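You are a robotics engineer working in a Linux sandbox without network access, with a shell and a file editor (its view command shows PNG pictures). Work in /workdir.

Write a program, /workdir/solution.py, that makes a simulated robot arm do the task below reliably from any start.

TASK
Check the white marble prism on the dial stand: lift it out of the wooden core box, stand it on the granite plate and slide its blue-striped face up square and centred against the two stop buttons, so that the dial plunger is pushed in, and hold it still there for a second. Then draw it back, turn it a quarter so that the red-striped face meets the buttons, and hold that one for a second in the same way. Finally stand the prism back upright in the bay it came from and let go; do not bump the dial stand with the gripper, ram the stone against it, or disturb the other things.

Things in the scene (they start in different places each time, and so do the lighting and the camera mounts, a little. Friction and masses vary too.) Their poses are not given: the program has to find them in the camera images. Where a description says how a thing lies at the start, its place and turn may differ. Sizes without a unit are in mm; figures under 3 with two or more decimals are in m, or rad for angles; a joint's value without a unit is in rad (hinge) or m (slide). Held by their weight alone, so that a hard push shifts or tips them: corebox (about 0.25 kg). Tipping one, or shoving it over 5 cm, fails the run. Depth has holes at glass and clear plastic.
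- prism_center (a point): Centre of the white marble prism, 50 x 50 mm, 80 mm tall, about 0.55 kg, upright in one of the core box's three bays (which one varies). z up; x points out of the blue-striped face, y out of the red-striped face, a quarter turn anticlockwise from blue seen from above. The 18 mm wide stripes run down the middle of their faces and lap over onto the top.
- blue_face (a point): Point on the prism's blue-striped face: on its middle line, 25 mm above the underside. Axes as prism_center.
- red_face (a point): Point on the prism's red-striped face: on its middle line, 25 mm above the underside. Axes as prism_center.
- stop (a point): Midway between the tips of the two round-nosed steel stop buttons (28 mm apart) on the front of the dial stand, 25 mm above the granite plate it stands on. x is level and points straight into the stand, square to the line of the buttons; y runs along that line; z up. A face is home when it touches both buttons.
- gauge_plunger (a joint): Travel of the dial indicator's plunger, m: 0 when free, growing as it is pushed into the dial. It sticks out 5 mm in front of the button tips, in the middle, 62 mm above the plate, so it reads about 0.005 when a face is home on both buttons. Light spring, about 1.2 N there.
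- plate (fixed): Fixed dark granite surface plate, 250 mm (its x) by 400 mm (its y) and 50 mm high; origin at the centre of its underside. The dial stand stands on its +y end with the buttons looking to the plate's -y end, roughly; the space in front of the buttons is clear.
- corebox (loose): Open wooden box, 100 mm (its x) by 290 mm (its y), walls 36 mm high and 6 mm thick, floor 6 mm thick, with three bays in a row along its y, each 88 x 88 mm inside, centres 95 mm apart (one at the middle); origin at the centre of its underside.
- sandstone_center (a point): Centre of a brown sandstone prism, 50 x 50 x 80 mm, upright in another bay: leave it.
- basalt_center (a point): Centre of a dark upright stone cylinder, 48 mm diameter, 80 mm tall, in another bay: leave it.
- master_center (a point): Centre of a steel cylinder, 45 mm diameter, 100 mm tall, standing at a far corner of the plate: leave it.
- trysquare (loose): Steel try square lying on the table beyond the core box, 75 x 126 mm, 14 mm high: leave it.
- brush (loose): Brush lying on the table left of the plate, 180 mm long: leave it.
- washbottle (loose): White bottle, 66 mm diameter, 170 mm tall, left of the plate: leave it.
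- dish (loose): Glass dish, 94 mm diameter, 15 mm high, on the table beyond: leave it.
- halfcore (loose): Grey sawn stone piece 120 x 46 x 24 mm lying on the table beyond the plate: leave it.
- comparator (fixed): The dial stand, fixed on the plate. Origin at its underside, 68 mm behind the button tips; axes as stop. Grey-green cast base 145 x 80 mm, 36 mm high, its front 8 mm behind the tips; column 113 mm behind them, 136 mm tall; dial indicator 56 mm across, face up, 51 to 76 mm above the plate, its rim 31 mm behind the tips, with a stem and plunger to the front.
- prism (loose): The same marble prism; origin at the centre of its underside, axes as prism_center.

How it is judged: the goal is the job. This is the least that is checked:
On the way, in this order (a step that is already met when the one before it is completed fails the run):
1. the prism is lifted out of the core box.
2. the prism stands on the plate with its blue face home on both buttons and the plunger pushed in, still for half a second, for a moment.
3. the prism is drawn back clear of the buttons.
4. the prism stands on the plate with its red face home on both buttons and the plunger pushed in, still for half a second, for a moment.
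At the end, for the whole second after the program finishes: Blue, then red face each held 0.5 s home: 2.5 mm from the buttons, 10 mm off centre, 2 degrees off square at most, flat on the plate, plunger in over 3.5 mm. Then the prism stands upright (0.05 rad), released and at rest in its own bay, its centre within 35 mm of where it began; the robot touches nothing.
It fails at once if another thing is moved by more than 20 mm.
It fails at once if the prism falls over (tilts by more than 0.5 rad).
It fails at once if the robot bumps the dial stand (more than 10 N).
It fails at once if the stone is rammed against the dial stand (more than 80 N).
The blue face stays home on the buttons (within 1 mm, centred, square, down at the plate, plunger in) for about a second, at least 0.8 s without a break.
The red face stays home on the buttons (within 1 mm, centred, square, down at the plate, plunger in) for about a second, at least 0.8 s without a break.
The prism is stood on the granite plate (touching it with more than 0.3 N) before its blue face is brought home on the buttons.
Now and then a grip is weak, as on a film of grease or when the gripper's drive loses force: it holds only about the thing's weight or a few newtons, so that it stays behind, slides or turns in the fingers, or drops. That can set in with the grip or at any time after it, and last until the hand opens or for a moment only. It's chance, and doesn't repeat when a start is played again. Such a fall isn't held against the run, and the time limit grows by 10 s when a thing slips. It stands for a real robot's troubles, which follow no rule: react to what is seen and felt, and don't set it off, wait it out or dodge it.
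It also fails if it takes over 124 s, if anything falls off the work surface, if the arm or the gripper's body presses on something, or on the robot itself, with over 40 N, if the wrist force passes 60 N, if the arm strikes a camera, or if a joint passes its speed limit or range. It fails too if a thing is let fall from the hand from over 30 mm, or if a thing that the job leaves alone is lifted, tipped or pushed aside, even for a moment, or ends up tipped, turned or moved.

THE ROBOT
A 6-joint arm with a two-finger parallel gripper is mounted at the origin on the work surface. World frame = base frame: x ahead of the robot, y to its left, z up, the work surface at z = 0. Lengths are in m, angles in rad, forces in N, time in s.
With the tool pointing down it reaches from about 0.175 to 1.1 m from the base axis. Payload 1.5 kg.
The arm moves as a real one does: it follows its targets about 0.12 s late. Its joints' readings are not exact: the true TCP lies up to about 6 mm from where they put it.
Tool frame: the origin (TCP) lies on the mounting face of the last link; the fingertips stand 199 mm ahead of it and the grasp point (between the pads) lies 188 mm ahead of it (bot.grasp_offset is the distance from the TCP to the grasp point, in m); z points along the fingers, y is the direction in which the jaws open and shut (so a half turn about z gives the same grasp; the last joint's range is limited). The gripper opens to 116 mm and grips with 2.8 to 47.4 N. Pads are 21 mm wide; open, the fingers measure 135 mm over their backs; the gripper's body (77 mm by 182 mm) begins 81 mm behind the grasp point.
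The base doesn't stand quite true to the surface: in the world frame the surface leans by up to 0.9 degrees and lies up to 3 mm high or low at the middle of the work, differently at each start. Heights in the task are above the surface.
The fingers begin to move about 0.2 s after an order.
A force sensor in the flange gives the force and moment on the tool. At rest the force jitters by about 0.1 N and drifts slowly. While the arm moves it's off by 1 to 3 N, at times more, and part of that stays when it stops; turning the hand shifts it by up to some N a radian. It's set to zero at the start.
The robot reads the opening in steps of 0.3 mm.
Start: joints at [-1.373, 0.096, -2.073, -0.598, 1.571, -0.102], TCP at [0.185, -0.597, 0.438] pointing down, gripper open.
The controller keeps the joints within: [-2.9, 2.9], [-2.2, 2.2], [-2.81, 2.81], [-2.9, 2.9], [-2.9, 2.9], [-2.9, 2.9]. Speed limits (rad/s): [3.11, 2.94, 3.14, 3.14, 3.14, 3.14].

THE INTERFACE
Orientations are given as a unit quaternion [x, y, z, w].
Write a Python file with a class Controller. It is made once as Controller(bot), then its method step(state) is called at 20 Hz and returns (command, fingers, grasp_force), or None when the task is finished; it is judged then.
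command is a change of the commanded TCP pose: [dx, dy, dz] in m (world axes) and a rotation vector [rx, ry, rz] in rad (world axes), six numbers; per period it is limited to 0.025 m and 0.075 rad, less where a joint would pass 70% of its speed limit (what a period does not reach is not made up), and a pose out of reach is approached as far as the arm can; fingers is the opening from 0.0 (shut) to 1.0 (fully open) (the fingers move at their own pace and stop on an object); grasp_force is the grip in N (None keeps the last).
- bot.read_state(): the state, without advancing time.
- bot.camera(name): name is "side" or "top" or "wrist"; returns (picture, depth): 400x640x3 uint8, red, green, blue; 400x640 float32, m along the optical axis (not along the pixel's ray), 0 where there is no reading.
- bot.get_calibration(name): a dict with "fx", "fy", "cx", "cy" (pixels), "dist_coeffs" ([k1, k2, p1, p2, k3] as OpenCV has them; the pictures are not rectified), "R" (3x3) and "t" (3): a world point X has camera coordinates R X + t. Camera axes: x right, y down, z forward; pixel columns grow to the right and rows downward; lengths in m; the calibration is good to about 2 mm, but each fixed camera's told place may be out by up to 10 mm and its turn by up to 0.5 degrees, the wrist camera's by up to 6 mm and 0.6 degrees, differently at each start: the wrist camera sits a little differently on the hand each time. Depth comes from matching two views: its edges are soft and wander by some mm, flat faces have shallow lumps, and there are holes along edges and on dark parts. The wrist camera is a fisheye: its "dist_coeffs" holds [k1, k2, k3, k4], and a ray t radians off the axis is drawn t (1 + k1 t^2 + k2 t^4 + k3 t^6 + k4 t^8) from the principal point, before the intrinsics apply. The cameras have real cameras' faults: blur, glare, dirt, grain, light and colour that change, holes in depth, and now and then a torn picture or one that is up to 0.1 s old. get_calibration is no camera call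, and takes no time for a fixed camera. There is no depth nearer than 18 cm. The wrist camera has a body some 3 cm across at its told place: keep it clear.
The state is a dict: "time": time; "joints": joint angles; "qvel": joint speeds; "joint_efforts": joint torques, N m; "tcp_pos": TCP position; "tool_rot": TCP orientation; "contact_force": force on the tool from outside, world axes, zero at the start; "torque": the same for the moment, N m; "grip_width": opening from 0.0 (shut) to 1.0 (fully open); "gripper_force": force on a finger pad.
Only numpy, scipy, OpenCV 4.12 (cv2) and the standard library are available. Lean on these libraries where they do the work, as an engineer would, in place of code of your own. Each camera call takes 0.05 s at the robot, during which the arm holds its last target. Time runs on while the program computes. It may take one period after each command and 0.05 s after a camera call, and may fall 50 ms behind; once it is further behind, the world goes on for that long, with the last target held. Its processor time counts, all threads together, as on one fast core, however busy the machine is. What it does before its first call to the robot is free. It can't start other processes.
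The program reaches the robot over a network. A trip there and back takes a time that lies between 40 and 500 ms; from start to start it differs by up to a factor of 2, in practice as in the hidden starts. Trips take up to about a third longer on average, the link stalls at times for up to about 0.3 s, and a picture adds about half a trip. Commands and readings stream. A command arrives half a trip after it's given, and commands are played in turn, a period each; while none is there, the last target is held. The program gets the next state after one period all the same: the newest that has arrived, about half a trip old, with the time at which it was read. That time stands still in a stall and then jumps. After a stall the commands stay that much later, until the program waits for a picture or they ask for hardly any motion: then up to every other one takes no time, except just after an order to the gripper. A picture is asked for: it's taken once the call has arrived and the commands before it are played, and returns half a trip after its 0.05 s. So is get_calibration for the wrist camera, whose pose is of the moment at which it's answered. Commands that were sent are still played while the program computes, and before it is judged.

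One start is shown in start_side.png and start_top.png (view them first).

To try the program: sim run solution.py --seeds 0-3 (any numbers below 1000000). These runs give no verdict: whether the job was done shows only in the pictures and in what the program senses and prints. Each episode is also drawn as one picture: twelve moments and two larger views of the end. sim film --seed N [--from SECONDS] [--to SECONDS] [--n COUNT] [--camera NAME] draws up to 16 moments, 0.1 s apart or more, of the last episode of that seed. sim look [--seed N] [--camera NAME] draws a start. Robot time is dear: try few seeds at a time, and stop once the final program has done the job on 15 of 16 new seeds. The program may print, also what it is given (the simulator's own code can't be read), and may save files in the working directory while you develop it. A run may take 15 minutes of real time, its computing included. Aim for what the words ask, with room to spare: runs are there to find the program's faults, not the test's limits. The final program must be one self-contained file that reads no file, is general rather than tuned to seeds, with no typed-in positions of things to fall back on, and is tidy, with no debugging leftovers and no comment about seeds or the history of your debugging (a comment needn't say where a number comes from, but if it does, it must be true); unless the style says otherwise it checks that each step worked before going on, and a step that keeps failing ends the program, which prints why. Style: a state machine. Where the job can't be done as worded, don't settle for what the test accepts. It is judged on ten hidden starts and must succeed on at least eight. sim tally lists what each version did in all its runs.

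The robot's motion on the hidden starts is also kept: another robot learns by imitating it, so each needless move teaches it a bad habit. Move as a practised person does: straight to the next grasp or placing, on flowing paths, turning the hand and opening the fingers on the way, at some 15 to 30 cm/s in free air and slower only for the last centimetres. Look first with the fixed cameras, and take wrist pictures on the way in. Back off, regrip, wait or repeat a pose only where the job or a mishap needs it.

View /workdir/start_side.png

View /workdir/start_top.png

```bash
cd /workdir; ls -la; sim --help; sim run --help; sim look --help; sim film --help; nproc; python3 -V; pip list 2>/dev/null
```

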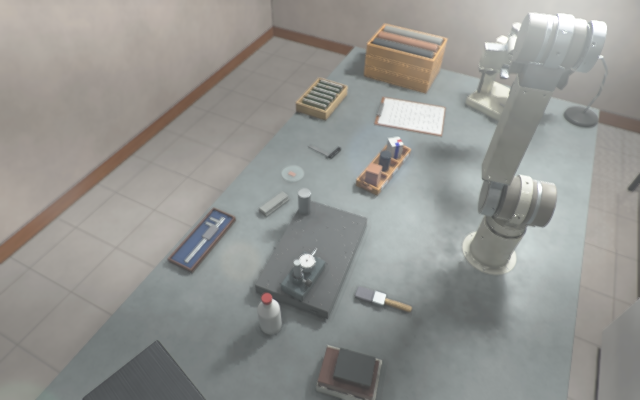

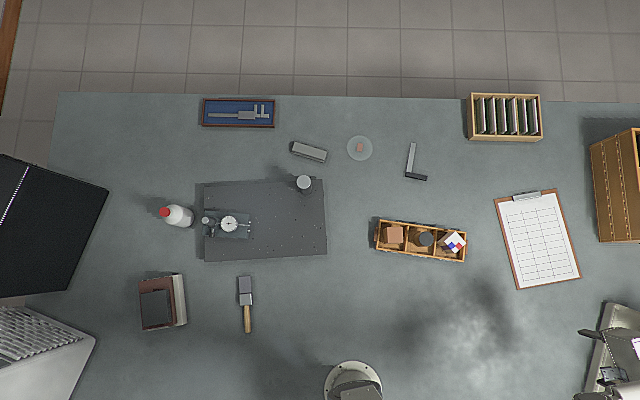

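```text
total 648
drwxr-xr-x  3 agent agent   4096 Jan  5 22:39 .
drwxr-xr-x 23 root  root    4096 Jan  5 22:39 ..
drwxr-xr-x  2 agent agent   4096 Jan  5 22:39 pics
-rw-r--r--  1 agent agent 231921 Jan  1  1970 start_side.png
-rw-r--r--  1 agent agent 415649 Jan  1  1970 start_top.png
usage: sim [-h] {run,look,film,tally} ...

positional arguments:
  {run,look,film,tally}

options:
  -h, --help            show this help message and exit
usage: sim run [-h] [--seeds SEEDS] [--film] program

positional arguments:
  program

options:
  -h, --help     show this help message and exit
  --seeds SEEDS
  --film
usage: sim look [-h] [--seed SEED] [--camera CAMERA]

options:
  -h, --help       show this help message and exit
  --seed SEED
  --camera CAMERA
usage: sim film [-h] [--seed SEED] [--from START] [--to STOP] [--n N]
                [--camera CAMERA]

options:
  -h, --help       show this help message and exit
  --seed SEED
  --from START
  --to STOP
  --n N
  --camera CAMERA
4
Python 3.13.15
```

```bash
cd /workdir; mkdir -p d; cat > probe0.py <<'E'
import numpy as np, pickle, time
class Controller:
    def __init__(s,bot):
        s.bot=bot
    def step(s,st):
        b=s.bot; o={'st':st}
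        print(st, b.grasp_offset, [a for a in dir(b) if not a.startswith('_')])
        for n in ('top','side','wrist'):
            o[n]=b.camera(n)+(b.get_calibration(n),); print(n,o[n][2],b.read_state()['time'])
        o['top2']=b.camera('top')
        pickle.dump(o,open('d/p0_%d.pkl'%int(abs(o['top'][2]['t'][0])*1e7),'wb'))
        return None
E
time sim run probe0.py --seeds 0-5; ls -lat d pics
```

```text
seed 0: ran (3.36 s)
  peaks (forces smoothed over 0.04 s; joint_speed as a share of its limit): {'wrist_N': 0.03, 'joint_speed': 0.0}
  printed:
    {'time': 0.0, 'joints': array([-1.37351171,  0.09600173, -2.07380796, -0.59746983,  1.57080397,
           -0.1025361 ]), 'qvel': array([ 3.96098660e-04, -5.26437383e-05, -3.29778926e-04,  9.55852827e-04,
           -6.73981445e-04, -2.74484327e-04]), 'joint_efforts': array([-4.51802790e-02, -2.01586127e+01,  2.09635021e+01, -2.43088201e+00,
           -1.68322949e-02,  2.00933321e-02]), 'tcp_pos': array([ 0.18451146, -0.59697796,  0.43700405]), 'tool_rot': array([ 8.04782002e-01, -5.93569991e-01, -5.68379778e-04, -5.22088735e-04]), 'contact_force': array([0., 0., 0.]), 'torque': array([-4.57135320e-05, -6.43204000e-04,  3.89080789e-04]), 'gripper_force': 0.0, 'grip_width': 1.000249956903982} 0.1878 ['Unreachable', 'camera', 'get_calibration', 'grasp_offset', 'read_state']
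    top {'fx': 366.18, 'fy': 366.23, 'cx': 321.49, 'cy': 195.12, 'dist_coeffs': array([-0.03299,  0.0374 ,  0.00034, -0.00014, -0.01302]), 'R': array([[-0.01014049, -0.99992484, -0.00689031],
           [-0.98335862,  0.01122199, -0.18132812],
           [ 0.18139181,  0.00493689, -0.98339851]]), 't': array([0.10403155, 0.62397734, 1.12332672])} 0.325
    side {'fx': 425.21, 'fy': 425.21, 'cx': 317.53, 'cy': 198.465, 'dist_coeffs': array([0., 0., 0., 0., 0.]), 'R': array([[-0.8847089 , -0.46599894,  0.01162582],
           [-0.35224255,  0.65198871, -0.67144315],
           [ 0.30531189, -0.59812684, -0.74096487]]), 't': array([0.58884171, 0.20702061, 1.46401349])} 0.7583
    wrist {'fx': 298.772, 'fy': 298.904, 'cx': 315.316, 'cy': 209.78400000000002, 'dist_coeffs': array([-0.0191 , -0.01028,  0.00815, -0.00302]), 'R': array([[-9.55441176e-01, -2.95180661e-01, -7.32477770e-04],
           [-2.87197793e-01,  9.29023270e-01,  2.33309219e-01],
           [-6.81878806e-02,  2.23123601e-01, -9.72402320e-01]]), 't': array([0.01778444, 0.57666041, 0.56770904])} 1.475
seed 1: ran (2.81 s)
  peaks (forces smoothed over 0.04 s; joint_speed as a share of its limit): {'wrist_N': 0.02, 'joint_speed': 0.0}
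  printed:
    {'time': 0.0, 'joints': array([-1.37350315,  0.09602202, -2.07382905, -0.59748695,  1.57080183,
           -0.10249171]), 'qvel': array([-0.00024574,  0.00010788, -0.00088722, -0.00047535,  0.00078817,
            0.00072989]), 'joint_efforts': array([  0.30095371, -28.47413975,  20.90398778,  -2.41726034,
             0.05174287,   0.04703385]), 'tcp_pos': array([ 0.1845159 , -0.59697346,  0.43698216]), 'tool_rot': array([ 8.04771363e-01, -5.93584399e-01, -5.78086575e-04, -5.29447627e-04]), 'contact_force': array([0., 0., 0.]), 'torque': array([0.0074551 , 0.00496978, 0.00280916]), 'gripper_force': 0.0, 'grip_width': 1.000249956903982} 0.1878 ['Unreachable', 'camera', 'get_calibration', 'grasp_offset', 'read_state']
    top {'fx': 366.18, 'fy': 366.23, 'cx': 321.49, 'cy': 195.12, 'dist_coeffs': array([-0.03299,  0.0374 ,  0.00034, -0.00014, -0.01302]), 'R': array([[-0.0197691 , -0.9997859 , -0.00611107],
           [-0.98383389,  0.02054107, -0.1779015 ],
           [ 0.17798894,  0.00249532, -0.98402932]]), 't': array([0.13025425, 0.61452667, 1.14447688])} 0.2417
    side {'fx': 425.21, 'fy': 425.21, 'cx': 317.53, 'cy': 198.465, 'dist_coeffs': array([0., 0., 0., 0., 0.]), 'R': array([[-0.9007742 , -0.43428632, -0.00110992],
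           [-0.32076741,  0.66703772, -0.67243509],
           [ 0.29276972, -0.60535615, -0.74015527]]), 't': array([0.59851926, 0.18251697, 1.48995612])} 0.5667
    wrist {'fx': 298.772, 'fy': 298.904, 'cx': 315.316, 'cy': 209.78400000000002, 'dist_coeffs': array([-0.0191 , -0.01028,  0.00815, -0.00302]), 'R': array([[-9.55443596e-01, -2.95172846e-01, -7.25434381e-04],
           [-2.87188448e-01,  9.29025535e-01,  2.33311704e-01],
           [-6.81933327e-02,  2.23124510e-01, -9.72401729e-01]]), 't': array([0.01777665, 0.57666167, 0.56770403])} 1.0833
seed 2: ran (3.41 s)
  peaks (forces smoothed over 0.04 s; joint_speed as a share of its limit): {'wrist_N': 0.02, 'joint_speed': 0.0}
  printed:
    {'time': 0.0, 'joints': array([-1.37347032,  0.09601664, -2.0738208 , -0.59747138,  1.57079194,
           -0.10247797]), 'qvel': array([-0.00026579, -0.00034081,  0.0005519 ,  0.00065336,  0.0007351 ,
           -0.00056873]), 'joint_efforts': array([-1.23169948e-01, -2.02219639e+01,  2.09758051e+01, -2.43270251e+00,
           -1.49402473e-02, -3.64407759e-02]), 'tcp_pos': array([ 0.18453532, -0.59696864,  0.43698764]), 'tool_rot': array([ 8.04777031e-01, -5.93576713e-01, -5.82147935e-04, -5.26428440e-04]), 'contact_force': array([0., 0., 0.]), 'torque': array([-0.00011444,  0.00108306,  0.00081673]), 'gripper_force': 0.0, 'grip_width': 1.000249956903982} 0.1878 ['Unreachable', 'camera', 'get_calibration', 'grasp_offset', 'read_state']
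    top {'fx': 366.18, 'fy': 366.23, 'cx': 321.49, 'cy': 195.12, 'dist_coeffs': array([-0.03299,  0.0374 ,  0.00034, -0.00014, -0.01302]), 'R': array([[ 0.01366825, -0.99977202,  0.01640394],
           [-0.98171029, -0.01653323, -0.18966169],
           [ 0.18988966, -0.01351157, -0.98171246]]), 't': array([0.08996419, 0.63004511, 1.14549962])} 0.325
    side {'fx': 425.21, 'fy': 425.21, 'cx': 317.53, 'cy': 198.465, 'dist_coeffs': array([0., 0., 0., 0., 0.]), 'R': array([[-0.88620628, -0.46321625, -0.00831436],
           [-0.33785826,  0.65844791, -0.67253115],
           [ 0.31700193, -0.59319225, -0.74002211]]), 't': array([0.6130758 , 0.2093837 , 1.49432649])} 0.7917
    wrist {'fx': 298.772, 'fy': 298.904, 'cx': 315.316, 'cy': 209.78400000000002, 'dist_coeffs': array([-0.0191 , -0.01028,  0.00815, -0.00302]), 'R': array([[-9.55440606e-01, -2.95182503e-01, -7.34109399e-04],
           [-2.87200007e-01,  9.29022800e-01,  2.33308363e-01],
           [-6.81865421e-02,  2.23123120e-01, -9.72402524e-01]]), 't': array([0.01777438, 0.57667069, 0.56770082])} 1.525
seed 3: ran (3.44 s)
  peaks (forces smoothed over 0.04 s; joint_speed as a share of its limit): {'wrist_N': 0.04, 'joint_speed': 0.0}
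  printed:
    {'time': 0.0, 'joints': array([-1.37348245,  0.09601982, -2.07383572, -0.59747398,  1.57083905,
           -0.10250028]), 'qvel': array([-4.15553847e-04,  4.50305779e-04, -6.63843352e-05,  6.79233392e-04,
           -1.70070849e-04, -2.77563412e-04]), 'joint_efforts': array([-3.28962500e-01, -2.86045564e+01,  2.08682471e+01, -2.36866895e+00,
           -1.14234175e-03, -7.50471218e-03]), 'tcp_pos': array([ 0.1845292 , -0.59696637,  0.43697751]), 'tool_rot': array([ 8.04780037e-01, -5.93572627e-01, -5.72021736e-04, -5.49077790e-04]), 'contact_force': array([0., 0., 0.]), 'torque': array([-0.00586899,  0.00091924,  0.00447408]), 'gripper_force': 0.0, 'grip_width': 1.000249956903982} 0.1878 ['Unreachable', 'camera', 'get_calibration', 'grasp_offset', 'read_state']
    top {'fx': 366.18, 'fy': 366.23, 'cx': 321.49, 'cy': 195.12, 'dist_coeffs': array([-0.03299,  0.0374 ,  0.00034, -0.00014, -0.01302]), 'R': array([[ 0.02339166, -0.99969175, -0.00832032],
           [-0.9851112 , -0.021631  , -0.17055211],
           [ 0.17031956,  0.01218593, -0.98531353]]), 't': array([0.10784699, 0.6047324 , 1.15114841])} 0.325
    side {'fx': 425.21, 'fy': 425.21, 'cx': 317.53, 'cy': 198.465, 'dist_coeffs': array([0., 0., 0., 0., 0.]), 'R': array([[-0.89149333, -0.45299196, -0.00615814],
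           [-0.31903728,  0.63740378, -0.70137838],
           [ 0.32164399, -0.62330947, -0.71276254]]), 't': array([0.57835353, 0.21079026, 1.47609843])} 0.7917
    wrist {'fx': 298.772, 'fy': 298.904, 'cx': 315.316, 'cy': 209.78400000000002, 'dist_coeffs': array([-0.0191 , -0.01028,  0.00815, -0.00302]), 'R': array([[-9.55439454e-01, -2.95186214e-01, -7.40327601e-04],
           [-2.87204840e-01,  9.29020722e-01,  2.33310689e-01],
           [-6.81823193e-02,  2.23126863e-01, -9.72401961e-01]]), 't': array([0.01778503, 0.57666376, 0.56770538])} 1.5417
seed 4: ran (2.83 s)
  peaks (forces smoothed over 0.04 s; joint_speed as a share of its limit): {'wrist_N': 0.02, 'joint_speed': 0.0}
  printed:
    {'time': 0.0, 'joints': array([-1.3734982 ,  0.09602457, -2.07382197, -0.5974604 ,  1.57080681,
           -0.10250175]), 'qvel': array([-7.11187488e-05,  2.21849061e-04, -1.98692534e-04, -1.43036459e-03,
           -1.58694905e-04,  5.03332148e-04]), 'joint_efforts': array([ 2.32132409e-01, -2.86661808e+01,  2.08339430e+01, -2.40404393e+00,
           -4.73862042e-02, -2.74996255e-02]), 'tcp_pos': array([ 0.18451936, -0.596974  ,  0.43698018]), 'tool_rot': array([ 8.04775804e-01, -5.93578363e-01, -5.84559334e-04, -5.38700281e-04]), 'contact_force': array([0., 0., 0.]), 'torque': array([ 0.00104111, -0.00194723,  0.00911207]), 'gripper_force': 0.0, 'grip_width': 1.000249956903982} 0.1878 ['Unreachable', 'camera', 'get_calibration', 'grasp_offset', 'read_state']
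    top {'fx': 366.18, 'fy': 366.23, 'cx': 321.49, 'cy': 195.12, 'dist_coeffs': array([-0.03299,  0.0374 ,  0.00034, -0.00014, -0.01302]), 'R': array([[ 0.00902473, -0.99989419, -0.01140929],
           [-0.98315421, -0.00678949, -0.18265187],
           [ 0.18255508,  0.01286548, -0.98311145]]), 't': array([0.1138473 , 0.62140473, 1.14487165])} 0.25
    side {'fx': 425.21, 'fy': 425.21, 'cx': 317.53, 'cy': 198.465, 'dist_coeffs': array([0., 0., 0., 0., 0.]), 'R': array([[-0.90236816, -0.43073296,  0.01417153],
           [-0.33131282,  0.67230676, -0.66199353],
           [ 0.27561481, -0.6020571 , -0.74937556]]), 't': array([0.57490634, 0.19680331, 1.49249952])} 0.5833
    wrist {'fx': 298.772, 'fy': 298.904, 'cx': 315.316, 'cy': 209.78400000000002, 'dist_coeffs': array([-0.0191 , -0.01028,  0.00815, -0.00302]), 'R': array([[-9.55443299e-01, -2.95173803e-01, -7.27204659e-04],
           [-2.87189733e-01,  9.29024992e-01,  2.33312284e-01],
           [-6.81920829e-02,  2.23125504e-01, -9.72401588e-01]]), 't': array([0.01777796, 0.57665964, 0.56770298])} 1.1083
seed 5: ran (2.79 s)
  peaks (forces smoothed over 0.04 s; joint_speed as a share of its limit): {'wrist_N': 0.03, 'joint_speed': 0.0}
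  printed:
    {'time': 0.0, 'joints': array([-1.37348623,  0.09599685, -2.07383483, -0.59749853,  1.57081583,
           -0.10252258]), 'qvel': array([ 0.00030398,  0.00083218, -0.00067821,  0.00064681,  0.00060699,
           -0.00015565]), 'joint_efforts': array([-9.60234651e-02, -2.81681646e+01,  1.65032726e+01, -2.39241661e+00,
           -7.16488053e-02,  2.33507055e-02]), 'tcp_pos': array([ 0.18452556, -0.59696519,  0.43699643]), 'tool_rot': array([ 8.04785552e-01, -5.93565181e-01, -5.61922666e-04, -5.24212772e-04]), 'contact_force': array([0., 0., 0.]), 'torque': array([-0.00876937, -0.00308428, -0.00074815]), 'gripper_force': 0.0, 'grip_width': 1.000249956903982} 0.1878 ['Unreachable', 'camera', 'get_calibration', 'grasp_offset', 'read_state']
    top {'fx': 366.18, 'fy': 366.23, 'cx': 321.49, 'cy': 195.12, 'dist_coeffs': array([-0.03299,  0.0374 ,  0.00034, -0.00014, -0.01302]), 'R': array([[-0.01871957, -0.99981805,  0.00366739],
           [-0.98382254,  0.01776621, -0.17826266],
           [ 0.17816507, -0.00694506, -0.9839761 ]]), 't': array([0.1114841 , 0.61019616, 1.13336343])} 0.2333
    side {'fx': 425.21, 'fy': 425.21, 'cx': 317.53, 'cy': 198.465, 'dist_coeffs': array([0., 0., 0., 0., 0.]), 'R': array([[-0.897372  , -0.44048095, -0.02645801],
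           [-0.30897232,  0.67000054, -0.67500769],
           [ 0.31505491, -0.59755821, -0.73733614]]), 't': array([0.59624181, 0.19344562, 1.48352225])} 0.5583
    wrist {'fx': 298.772, 'fy': 298.904, 'cx': 315.316, 'cy': 209.78400000000002, 'dist_coeffs': array([-0.0191 , -0.01028,  0.00815, -0.00302]), 'R': array([[-9.55440872e-01, -2.95181642e-01, -7.33577398e-04],
           [-2.87198826e-01,  9.29022360e-01,  2.33311571e-01],
           [-6.81877827e-02,  2.23126093e-01, -9.72401755e-01]]), 't': array([0.01777706, 0.57666678, 0.56770386])} 1.0667
6 run
d:
total 42032
-rw-r--r-- 1 agent agent 7170078 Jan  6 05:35 p0_1114840.pkl
drwxr-xr-x 2 agent agent    4096 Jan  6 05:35 .
-rw-r--r-- 1 agent agent 7170078 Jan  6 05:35 p0_1138472.pkl
-rw-r--r-- 1 agent agent 7170078 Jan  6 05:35 p0_1078469.pkl
-rw-r--r-- 1 agent agent 7170078 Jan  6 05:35 p0_899641.pkl
-rw-r--r-- 1 agent agent 7170078 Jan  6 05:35 p0_1040315.pkl
-rw-r--r-- 1 agent agent 7170078 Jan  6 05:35 p0_1302542.pkl
drwxr-xr-x 4 agent agent    4096 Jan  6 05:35 ..

pics:
total 8
drwxr-xr-x 4 agent agent 4096 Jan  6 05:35 ..
drwxr-xr-x 2 agent agent 4096 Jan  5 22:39 .

real	0m9.987s
user	0m0.022s
sys	0m0.009s
```

```bash
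cd /workdir; ls -la . pics d; cat > v0.py <<'E'
import pickle,glob,cv2,numpy as np
from scipy.spatial.transform import Rotation as Ro
ids=[1040315,1302542,899641,1078469,1138472,1114840]
rows=[];hs=[]
for i in ids:
    o=pickle.load(open(f'd/p0_{i}.pkl','rb'))
    im,d,c=o['top']
    rows.append(cv2.resize(im[140:310,160:500,::-1],None,fx=2.8,fy=2.8,interpolation=cv2.INTER_CUBIC))
    v,u=np.mgrid[:400,:640]
    K=np.array([[c['fx'],0,c['cx']],[0,c['fy'],c['cy']],[0,0,1]])
    n=cv2.undistortPoints(np.stack([u,v],-1).reshape(-1,1,2).astype(float),K,c['dist_coeffs']).reshape(400,640,2)
    P=(np.dstack([n*d[...,None],d])-c['t'])@c['R']
    h=cv2.applyColorMap(np.clip((P[...,2]+.02)/.2*255,0,255).astype(np.uint8),cv2.COLORMAP_TURBO);h[d==0]=0
    hs.append(cv2.resize(h[140:310,160:500],None,fx=2.8,fy=2.8,interpolation=cv2.INTER_NEAREST))
    c=o['wrist'][2];st=o['st'];R=Ro.from_quat(st['tool_rot']).as_matrix()
    print(R.T@(-c['R'].T@c['t']-st['tcp_pos']),(R.T@c['R'].T).round(4))
print(R)
g=lambda r:np.vstack([np.hstack(r[i:i+2]) for i in (0,2,4)])
cv2.imwrite('a.png',g(rows));cv2.imwrite('b.png',g(hs))
d=o['wrist'][1]
cv2.imwrite('c.png',np.hstack([o['wrist'][0][...,::-1],cv2.applyColorMap((d*400).clip(0,255).astype(np.uint8),cv2.COLORMAP_TURBO)]))
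E
python3 v0.py
```

View /workdir/a.png

View /workdir/b.png

View /workdir/c.png

```text
.:
total 656
drwxr-xr-x  4 agent agent   4096 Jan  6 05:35 .
drwxr-xr-x 23 root  root    4096 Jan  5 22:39 ..
drwxr-xr-x  2 agent agent   4096 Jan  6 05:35 d
drwxr-xr-x  2 agent agent   4096 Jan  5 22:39 pics
-rw-r--r--  1 agent agent    494 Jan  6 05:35 probe0.py
-rw-r--r--  1 agent agent 231921 Jan  1  1970 start_side.png
-rw-r--r--  1 agent agent 415649 Jan  1  1970 start_top.png

d:
total 42032
drwxr-xr-x 2 agent agent    4096 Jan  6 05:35 .
drwxr-xr-x 4 agent agent    4096 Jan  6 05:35 ..
-rw-r--r-- 1 agent agent 7170078 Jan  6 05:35 p0_1040315.pkl
-rw-r--r-- 1 agent agent 7170078 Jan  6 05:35 p0_1078469.pkl
-rw-r--r-- 1 agent agent 7170078 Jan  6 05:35 p0_1114840.pkl
-rw-r--r-- 1 agent agent 7170078 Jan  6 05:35 p0_1138472.pkl
-rw-r--r-- 1 agent agent 7170078 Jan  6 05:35 p0_1302542.pkl
-rw-r--r-- 1 agent agent 7170078 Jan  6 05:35 p0_899641.pkl

pics:
total 8
drwxr-xr-x 2 agent agent 4096 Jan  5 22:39 .
drwxr-xr-x 4 agent agent 4096 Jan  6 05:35 ..
[ 0.06838904 -0.01738988  0.01938758] [[-2.000e-04 -9.728e-01 -2.318e-01]
 [ 1.000e+00 -0.000e+00 -6.000e-04]
 [ 6.000e-04 -2.318e-01  9.728e-01]]
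[ 0.06839313 -0.01737623  0.01937109] [[-1.000e-04 -9.728e-01 -2.318e-01]
 [ 1.000e+00 -0.000e+00 -6.000e-04]
 [ 6.000e-04 -2.318e-01  9.728e-01]]
[ 0.06839881 -0.01735626  0.01937887] [[-2.000e-04 -9.728e-01 -2.318e-01]
 [ 1.000e+00 -0.000e+00 -6.000e-04]
 [ 6.000e-04 -2.318e-01  9.728e-01]]
[ 0.0683984  -0.01737055  0.01936435] [[-2.000e-04 -9.728e-01 -2.318e-01]
 [ 1.000e+00 -0.000e+00 -6.000e-04]
 [ 5.000e-04 -2.318e-01  9.728e-01]]
[ 0.06839028 -0.01737319  0.0193687 ] [[-2.000e-04 -9.728e-01 -2.318e-01]
 [ 1.000e+00 -0.000e+00 -6.000e-04]
 [ 6.000e-04 -2.318e-01  9.728e-01]]
[ 0.06840312 -0.01736447  0.01938884] [[-2.000e-04 -9.728e-01 -2.318e-01]
 [ 1.000e+00 -1.000e-04 -6.000e-04]
 [ 6.000e-04 -2.318e-01  9.728e-01]]
[[ 2.95360119e-01 -9.55385954e-01 -2.82145588e-04]
 [-9.55384775e-01 -2.95360201e-01  1.51083319e-03]
 [-1.52676338e-03 -1.76682271e-04 -9.99998819e-01]]
```

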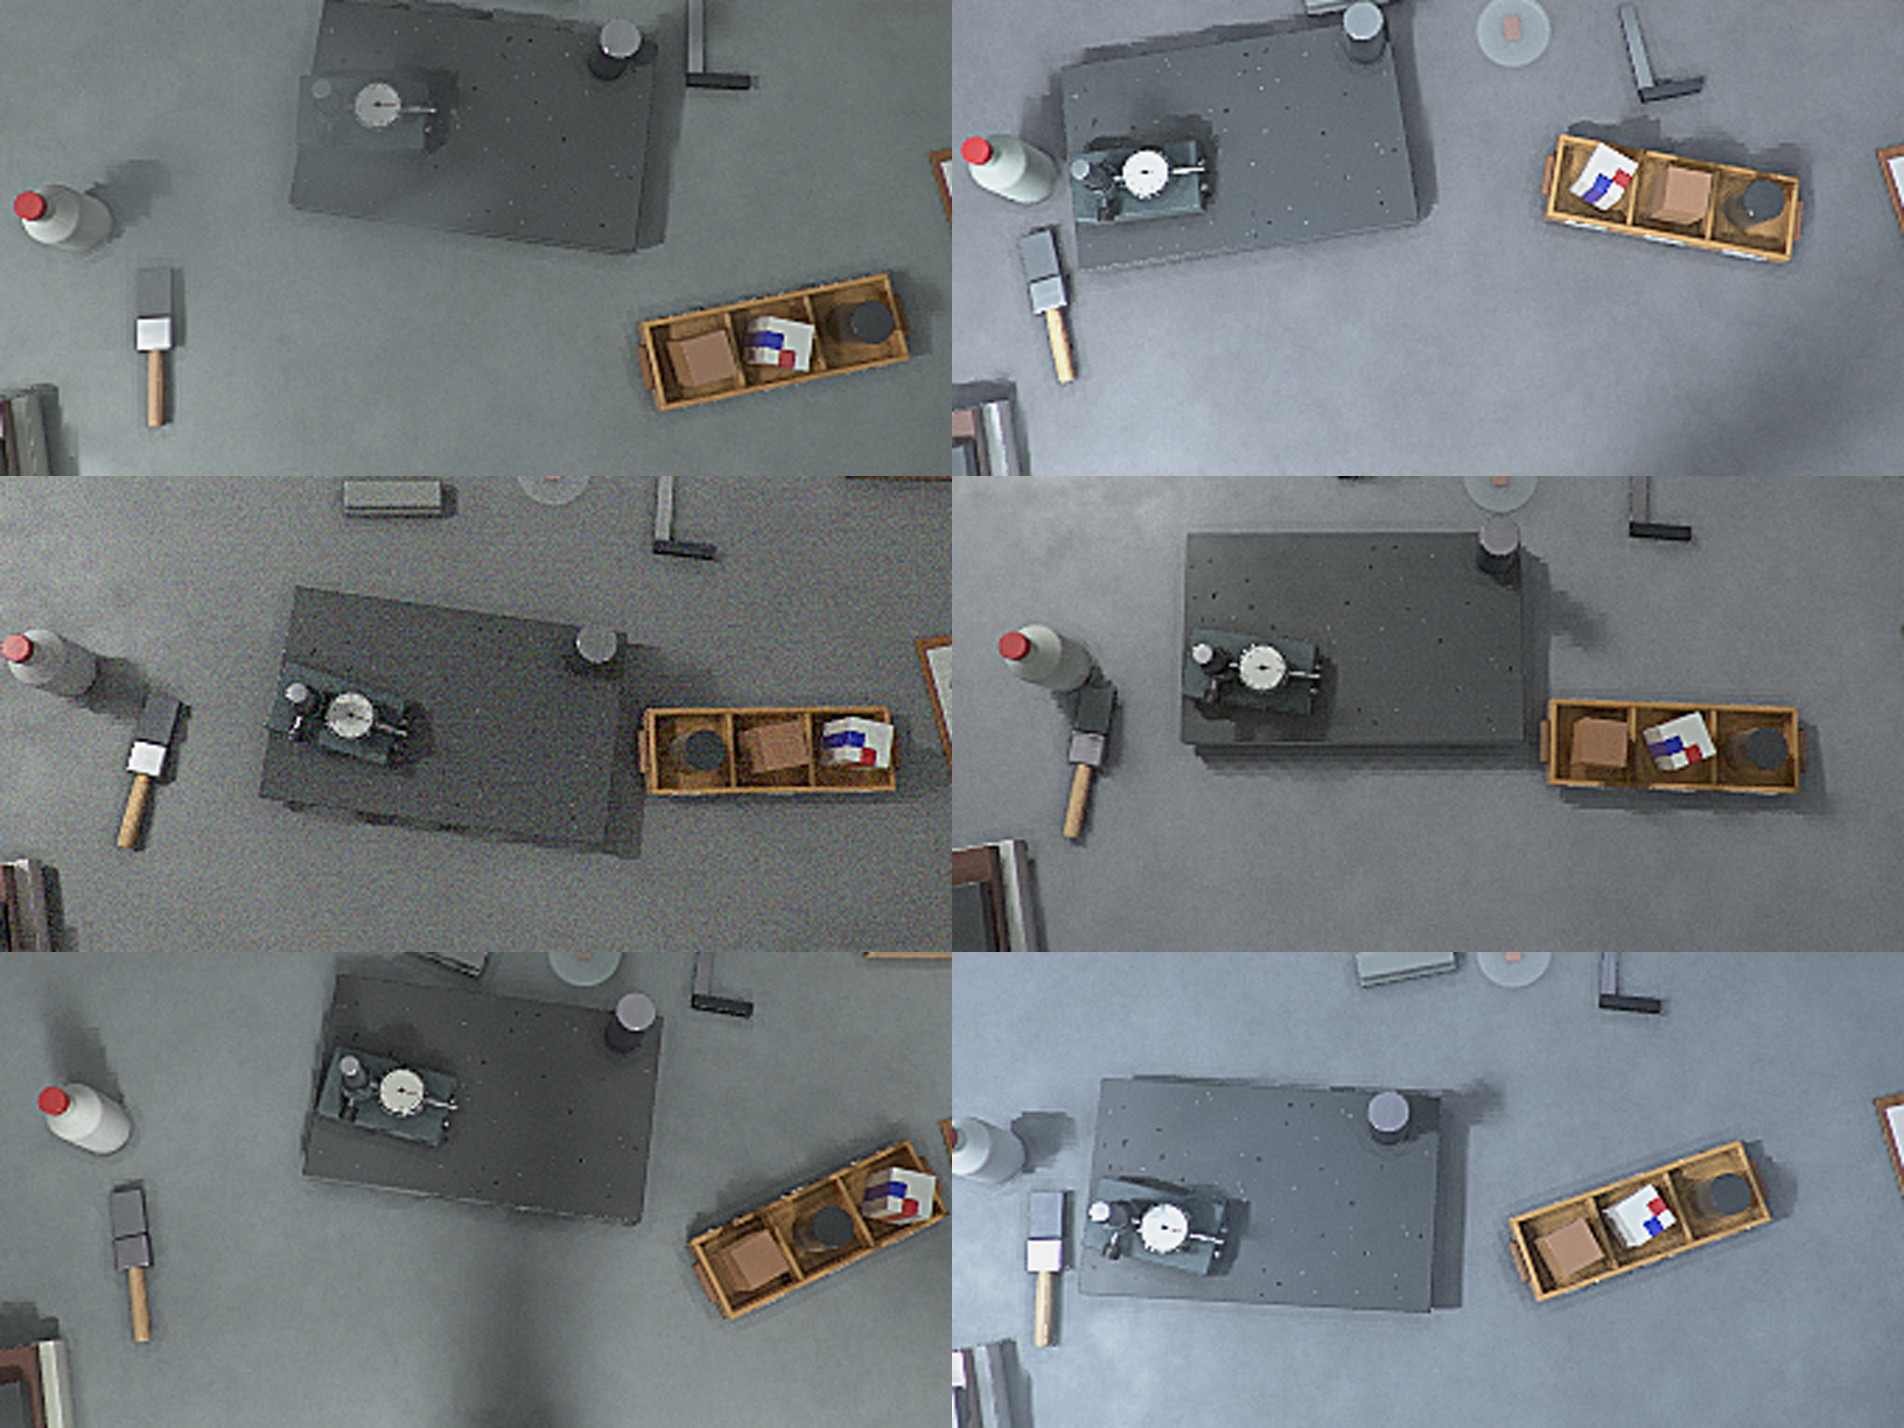

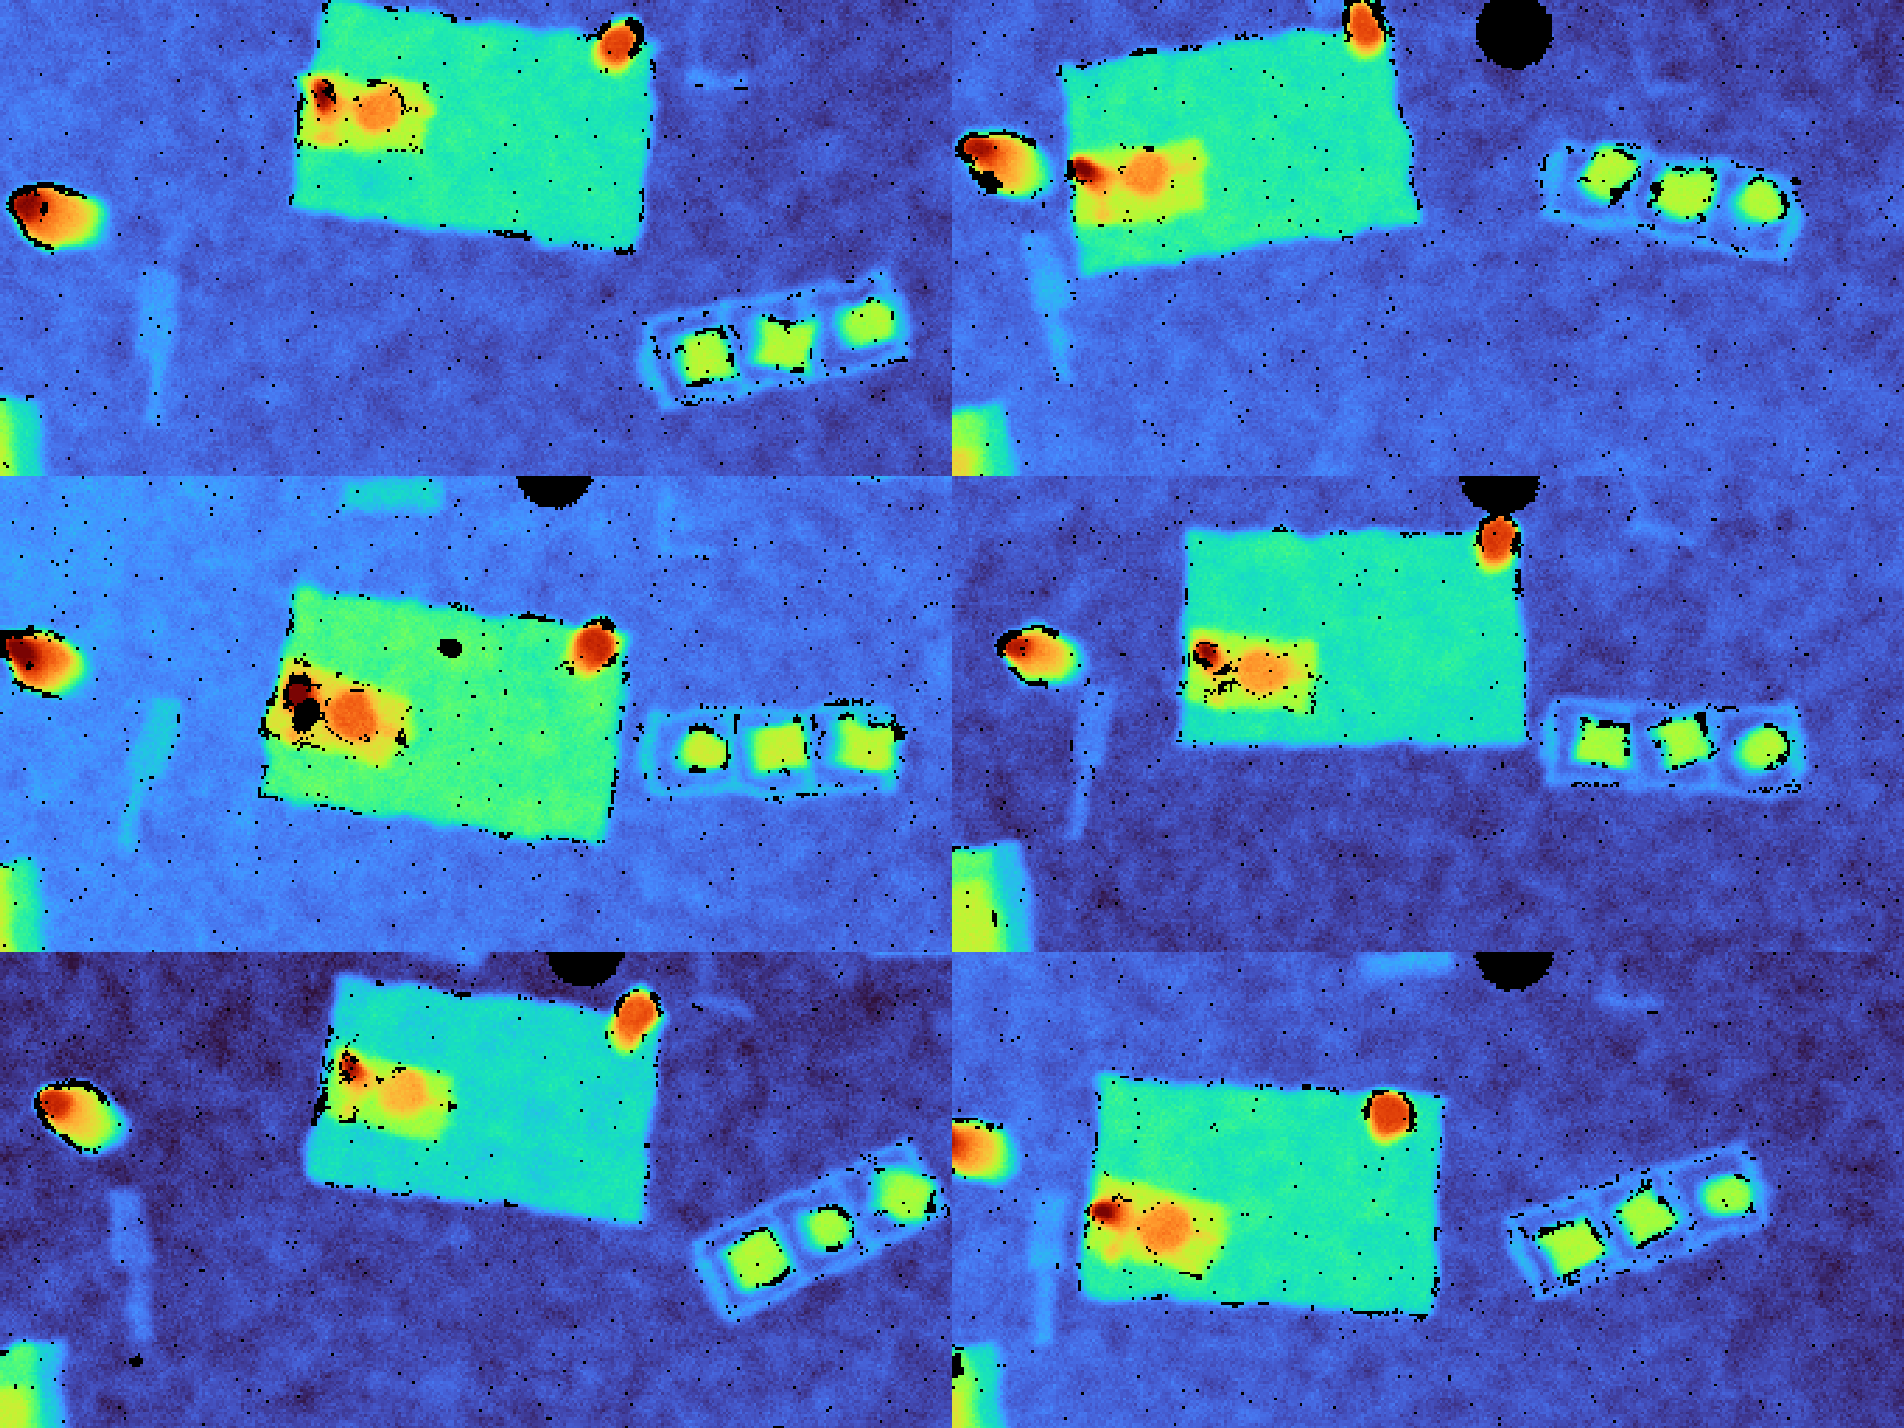

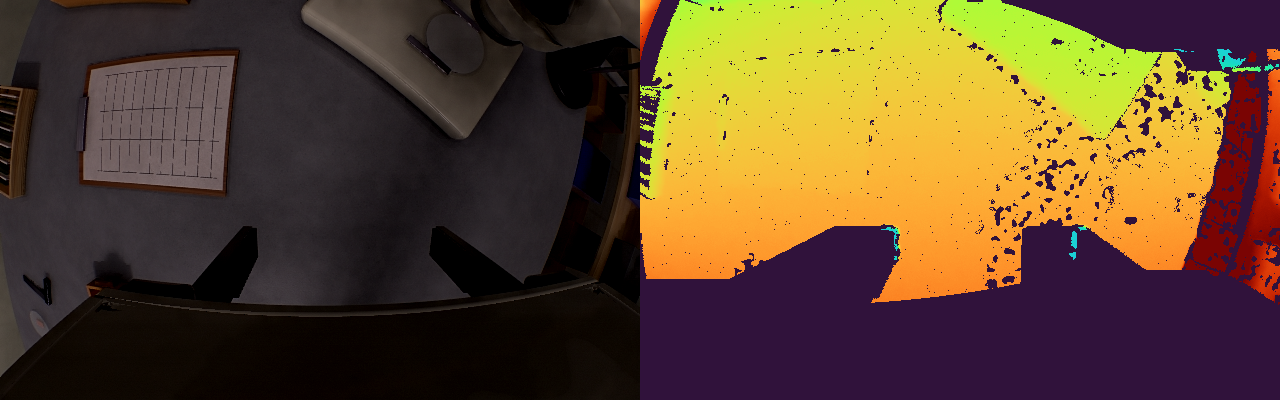

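```bash
cd /workdir; cat > base.py <<'E'
import cv2, numpy as np
from scipy import ndimage, optimize
from scipy.spatial.transform import Rotation

def rays(cal, fisheye):
    v,u=np.mgrid[:400,:640]
    K=np.array([[cal['fx'],0,cal['cx']],[0,cal['fy'],cal['cy']],[0,0,1]])
    p=np.stack([u,v],-1).reshape(-1,1,2).astype(np.float32)
    f=cv2.fisheye.undistortPoints if fisheye else cv2.undistortPoints
    n=f(p,K,np.asarray(cal['dist_coeffs'])).reshape(400,640,2)
    return np.dstack([n,np.ones((400,640))])
def cloud(d,cal,fish=False):
    return (rays(cal,fish)*d[...,None]-cal['t'])@cal['R']
def table(P,d):
    p=P[::4,::4][d[::4,::4]>0]
    p=p[(abs(p[:,2])<.03)&(np.hypot(p[:,0]-.45,p[:,1])<.65)]
    A=np.c_[p[:,:2],np.ones(len(p))];c=np.array([0,0,np.median(p[:,2])])
    for t in (.015,.008,.005,.005):
        m=abs(A@c-p[:,2])<t;c=np.linalg.lstsq(A[m],p[m,2],rcond=None)[0]
    return c
def coarse(im,d,cal):
    P=cloud(d,cal);c=table(P,d);h=P[...,2]-P[...,:2]@c[:2]-c[2];h[d==0]=-1
    f=cv2.GaussianBlur(im,(0,0),.7).astype(float)+8;r,g,b=f.transpose(2,0,1)
    top=(abs(h-.086)<.012)&(abs(P[...,1])<.6)
    B=top&(b>1.5*np.maximum(r,g));R=top&(r>1.8*np.maximum(b,g))
    pb=np.median(P[B],0);pr=np.median(P[R&(np.linalg.norm(P-pb,axis=2)<.05)],0)
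    yaw=np.arctan2(*(pr-pb)[1::-1])-.75*np.pi
    pc=P[top&(np.linalg.norm(P-(pb+pr)/2,axis=2)<.045)].mean(0)
    l,n=ndimage.label(ndimage.binary_opening(ndimage.binary_closing(abs(h-.05)<.008),iterations=2));pl=l==np.argmax(np.bincount(l.ravel())[1:])+1
    hull=cv2.fillConvexPoly(np.zeros(d.shape,np.uint8),cv2.convexHull(cv2.findNonZero(pl.astype(np.uint8))),1)>0
    l,n=ndimage.label(hull&(h>.072));s=l==np.argmax(np.bincount(l.ravel())[1:])+1
    (cx,cy),(w,hh),a=cv2.minAreaRect(P[s][:,:2].astype(np.float32));a=np.radians(a+(90 if hh>w else 0))
    dial=P[s&(abs(h-.126)<.008)&(g>1.5*np.median(g[pl]))]
    return dict(c=c,pc=pc,yaw=yaw%(2*np.pi),dial=np.median(dial,0),sy=a,rect=(cx,cy,w,hh),ph=np.median(h[pl]))
E
cat > t0.py <<'E'
from base import *
import pickle
np.set_printoptions(precision=4,suppress=True)
for i in [1040315,1302542,899641,1078469,1138472,1114840]:
    o=pickle.load(open(f'd/p0_{i}.pkl','rb'))
    r=coarse(*o['top']);print(r)
    for n in('side','wrist'):
        im,d,c=o[n];print('   ',n,table(cloud(d,c,n=='wrist'),d))
    print('    top2',table(cloud(o['top2'][1],o['top'][2]),o['top2'][1]))
E
python3 t0.py
cat base.py > probe1.py; cat >> probe1.py <<'E'
import pickle
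def down(y): return Rotation.from_euler('z',y)*Rotation.from_euler('x',np.pi)
class Controller:
    def __init__(s,bot): s.bot=bot; s.g=s.run(); s.f=1.; s.o=[]
    def step(s,st):
        s.st=st; return next(s.g,None)
    def go(s,p,y):
        p=np.array(p)+[0,0,.1878]
        n=int(max(np.linalg.norm(p-s.p)/.2,abs(y-s.y)/.8,.5)*20);p0,y0=s.p,s.y
        for i in range(1,n+1):
            a=.5-.5*np.cos(np.pi*i/n);q=p0+a*(p-p0);z=y0+a*(y-y0)
            yield np.r_[q-s.p,0,0,z-s.y],s.f,20;s.p,s.y=q,z
        for i in range(12): yield np.zeros(6),s.f,20
        s.o.append(s.bot.camera('wrist')+(s.bot.get_calibration('wrist'),s.bot.read_state(),s.bot.camera('side')))
        print(s.p,s.o[-1][3]['tcp_pos']-s.p,s.o[-1][3]['joints'],s.o[-1][3]['contact_force'])
    def run(s):
        np.set_printoptions(precision=4,suppress=True)
        b=s.bot;t=b.camera('top')+(b.get_calibration('top'),);r=coarse(*t)
        s.p=s.st['tcp_pos'];R=Rotation.from_quat(s.st['tool_rot']).as_matrix();s.y=np.arctan2(R[1,0],R[0,0])
        y=r['yaw'] if r['yaw']<2.1 else r['yaw']-np.pi
        s.f=.6
        yield from s.go(r['pc']+[0,0,.07],y)
        yield from s.go(r['pc']+[0,0,.03],y)
        e=np.array([np.cos(r['sy']),np.sin(r['sy']),0]);tip=r['dial']-.059*e-[0,0,.076]
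        s.f=.43
        yield from s.go(tip-.12*e+[0,0,.14],0)
        yield from s.go(tip-.1*e+[0,0,.08],r['sy']-1.7)
        yield from s.go(tip-.07*e+[0,0,.08],r['sy'])
        yield from s.go(tip-.035*e+[0,0,.05],r['sy'])
        pickle.dump((t,r,s.o),open('d/p1_%d.pkl'%int(abs(t[2]['t'][0])*1e7),'wb'))
E
sim run probe1.py --seeds 0-2; sim look --seed 7 --camera top; ls pics
```

```text
{'c': array([-0.0018,  0.0094,  0.0013]), 'pc': array([ 0.4068, -0.2628,  0.0817]), 'yaw': np.float64(1.3538111271158861), 'dial': array([0.6638, 0.1779, 0.126 ]), 'sy': np.float64(1.4767064460082335), 'rect': (0.6717604398727417, 0.192237988114357, 0.14330615103244781, 0.08603329211473465), 'ph': np.float64(0.049547989987110796)}
    side [-0.0078  0.012  -0.0062]
    wrist [0.0141 0.0098 0.0018]
    top2 [-0.0023  0.0099  0.0016]
{'c': array([-0.0154,  0.0065,  0.0089]), 'pc': array([ 0.5902, -0.1138,  0.082 ]), 'yaw': np.float64(2.8083242714136953), 'dial': array([0.5897, 0.4039, 0.1253]), 'sy': np.float64(1.6519033055898018), 'rect': (0.5867320895195007, 0.42179811000823975, 0.08763515204191208, 0.15143553912639618), 'ph': np.float64(0.050142444296338656)}
    side [-0.0146 -0.0022 -0.0001]
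    wrist [-0.0031 -0.0031  0.0045]
    top2 [-0.0153  0.0065  0.0089]
{'c': array([0.0065, 0.0112, 0.0064]), 'pc': array([ 0.4978, -0.3737,  0.0866]), 'yaw': np.float64(1.2580545183567295), 'dial': array([0.5195, 0.2071, 0.1365]), 'sy': np.float64(1.25234258102011), 'rect': (0.5218604803085327, 0.22660280764102936, 0.1580323576927185, 0.0907144770026207), 'ph': np.float64(0.04905881459353243)}
    side [ 0.0097  0.0129 -0.016 ]
    wrist [ 0.0059  0.0048 -0.0104]
    top2 [0.0063 0.0113 0.0067]
{'c': array([ 0.0131, -0.0018, -0.0097]), 'pc': array([ 0.4803, -0.194 ,  0.0787]), 'yaw': np.float64(1.9609205851690632), 'dial': array([0.5432, 0.2794, 0.1223]), 'sy': np.float64(1.4862701237988172), 'rect': (0.5479212999343872, 0.2990104556083679, 0.1498909890651703, 0.08912231028079987), 'ph': np.float64(0.05020075681394193)}
    side [ 0.0171 -0.0057 -0.0003]
    wrist [ 0.0264  0.0036 -0.0134]
    top2 [ 0.0131 -0.0018 -0.01  ]
{'c': array([-0.0117, -0.0027, -0.0003]), 'pc': array([ 0.519 , -0.3957,  0.0781]), 'yaw': np.float64(1.2955874631567657), 'dial': array([0.6285, 0.1729, 0.1154]), 'sy': np.float64(1.2890128444919016), 'rect': (0.6335081458091736, 0.195644810795784, 0.14968498051166534, 0.08794120699167252), 'ph': np.float64(0.049862274839237344)}
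    side [-0.0122  0.0002  0.0047]
    wrist [ 0.0006 -0.0061 -0.0012]
    top2 [-0.0112 -0.0032 -0.0006]
{'c': array([-0.0012,  0.013 , -0.0021]), 'pc': array([ 0.4788, -0.1664,  0.0782]), 'yaw': np.float64(3.7723644979695785), 'dial': array([0.4735, 0.3595, 0.1262]), 'sy': np.float64(1.3762011433136243), 'rect': (0.47763141989707947, 0.3820539116859436, 0.15384070575237274, 0.09179233014583588), 'ph': np.float64(0.049363683681048)}
    side [0.0011 0.015  0.0002]
    wrist [ 0.0075  0.0054 -0.0117]
    top2 [-0.001   0.0127 -0.0023]
seed 0: ran (21.11 s, 0.07 s of it while the program computed)
  peaks (forces smoothed over 0.04 s; joint_speed as a share of its limit): {'wrist_N': 0.97, 'joint_speed': 0.54}
  printed:
    [ 0.4068 -0.2628  0.3395] [-0.0001 -0.0003  0.0008] [-0.7066 -0.014  -2.4551 -0.8702  1.5708 -2.0601] [ -9.2344 -19.0555  -0.0138]
    [ 0.4068 -0.2628  0.2995] [-0.      0.0003  0.0005] [-0.7056  0.0948 -2.4764 -0.9998  1.5708 -2.0601] [ -9.1754 -18.8679   0.0857]
    [ 0.647  -0.0003  0.3778] [ 0.     -0.0001  0.0008] [-0.0997  0.2254 -2.0701 -0.7248  1.5708 -0.0997] [-11.8535  -5.6733   0.083 ]
    [0.6489 0.0196 0.3178] [0.0001 0.     0.0005] [-0.0684  0.3331 -2.0955 -0.8572  1.5708  0.1546] [-10.0326  -3.3551  -0.082 ]
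    [0.6517 0.0494 0.3178] [ 0.     -0.0002  0.0008] [-0.0225  0.3397 -2.0851 -0.8542  1.5708 -1.4992] [ -8.1217 -20.0181   0.0882]
    [0.655  0.0843 0.2878] [0.     0.0007 0.0003] [ 0.0322  0.4073 -2.0772 -0.913   1.5708 -1.4459] [ -8.1646 -20.0119   0.3004]
seed 1: ran (18.87 s, 0.09 s of it while the program computed)
  peaks (forces smoothed over 0.04 s; joint_speed as a share of its limit): {'wrist_N': 0.89, 'joint_speed': 0.39}
  printed:
    [ 0.5902 -0.1138  0.3398] [ 0.0002 -0.0005  0.0014] [-0.2977  0.2099 -2.1973 -0.8375  1.5708  0.0359] [ 2.8971  6.06   -0.3494]
    [ 0.5902 -0.1138  0.2998] [0.0003 0.0002 0.0009] [-0.2967  0.2921 -2.2135 -0.9351  1.5708  0.0359] [2.95   6.1819 0.0599]
    [0.6042 0.2254 0.3771] [ 0.0001 -0.0003  0.0009] [ 0.2574  0.2225 -2.0755 -0.7273  1.5708  0.2576] [2.298  8.5432 0.0821]
    [0.6026 0.2454 0.3171] [0.     0.     0.0007] [ 0.2883  0.3363 -2.0924 -0.8576  1.5708  0.3362] [3.0101 8.0101 0.0271]
    [0.6001 0.2753 0.3171] [ 0.     -0.0002  0.0008] [ 0.3329  0.3515 -2.0695 -0.8503  1.5708 -1.319 ] [-7.4451 12.5633 -0.0086]
    [0.5973 0.3102 0.2871] [-0.0003  0.0006  0.0001] [ 0.3849  0.4275 -2.047  -0.9026  1.5708 -1.2683] [-7.6223 12.6019 -0.0133]
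seed 2: ran (21.56 s, 0.08 s of it while the program computed)
  peaks (forces smoothed over 0.04 s; joint_speed as a share of its limit): {'wrist_N': 0.87, 'joint_speed': 0.47}
  printed:
    [ 0.4978 -0.3737  0.3444] [-0.0001 -0.0003  0.0008] [-0.7473  0.2391 -2.1464 -0.8147  1.5708 -2.0051] [-3.699   3.4357  0.2958]
    [ 0.4978 -0.3737  0.3044] [0.0003 0.0002 0.0007] [-0.7463  0.3161 -2.1629 -0.9083  1.5708 -2.0051] [-3.7999  3.3893  0.2879]
    [0.4635 0.0371 0.3883] [-0.0002 -0.0001  0.0015] [-0.0584 -0.1776 -2.4557 -0.7089  1.5708 -0.0584] [-0.3311  2.6715 -0.0616]
    [0.4698 0.0561 0.3283] [ 0.     -0.0001  0.0008] [-0.0168 -0.009  -2.486  -0.9062  1.5708  0.4306] [-0.0691  1.8597  0.1574]
    [0.4792 0.0846 0.3283] [ 0.     -0.0002  0.0008] [ 0.0426  0.0195 -2.4574 -0.9063  1.5708 -1.2097] [-3.9579  3.2375 -0.1042]
    [0.4901 0.1178 0.2983] [-0.      0.0003  0.0008] [ 0.1094  0.1339 -2.433  -0.9962  1.5708 -1.144 ] [-3.5687  3.4673 -0.0906]
seed 0 drawn, picture: /workdir/pics/film_9_0.png
seed 1 drawn, picture: /workdir/pics/film_9_1.png
seed 2 drawn, picture: /workdir/pics/film_9_2.png
3 run
picture: /workdir/pics/look_1.png
film_9_0.png
film_9_1.png
film_9_2.png
look_1.png
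```

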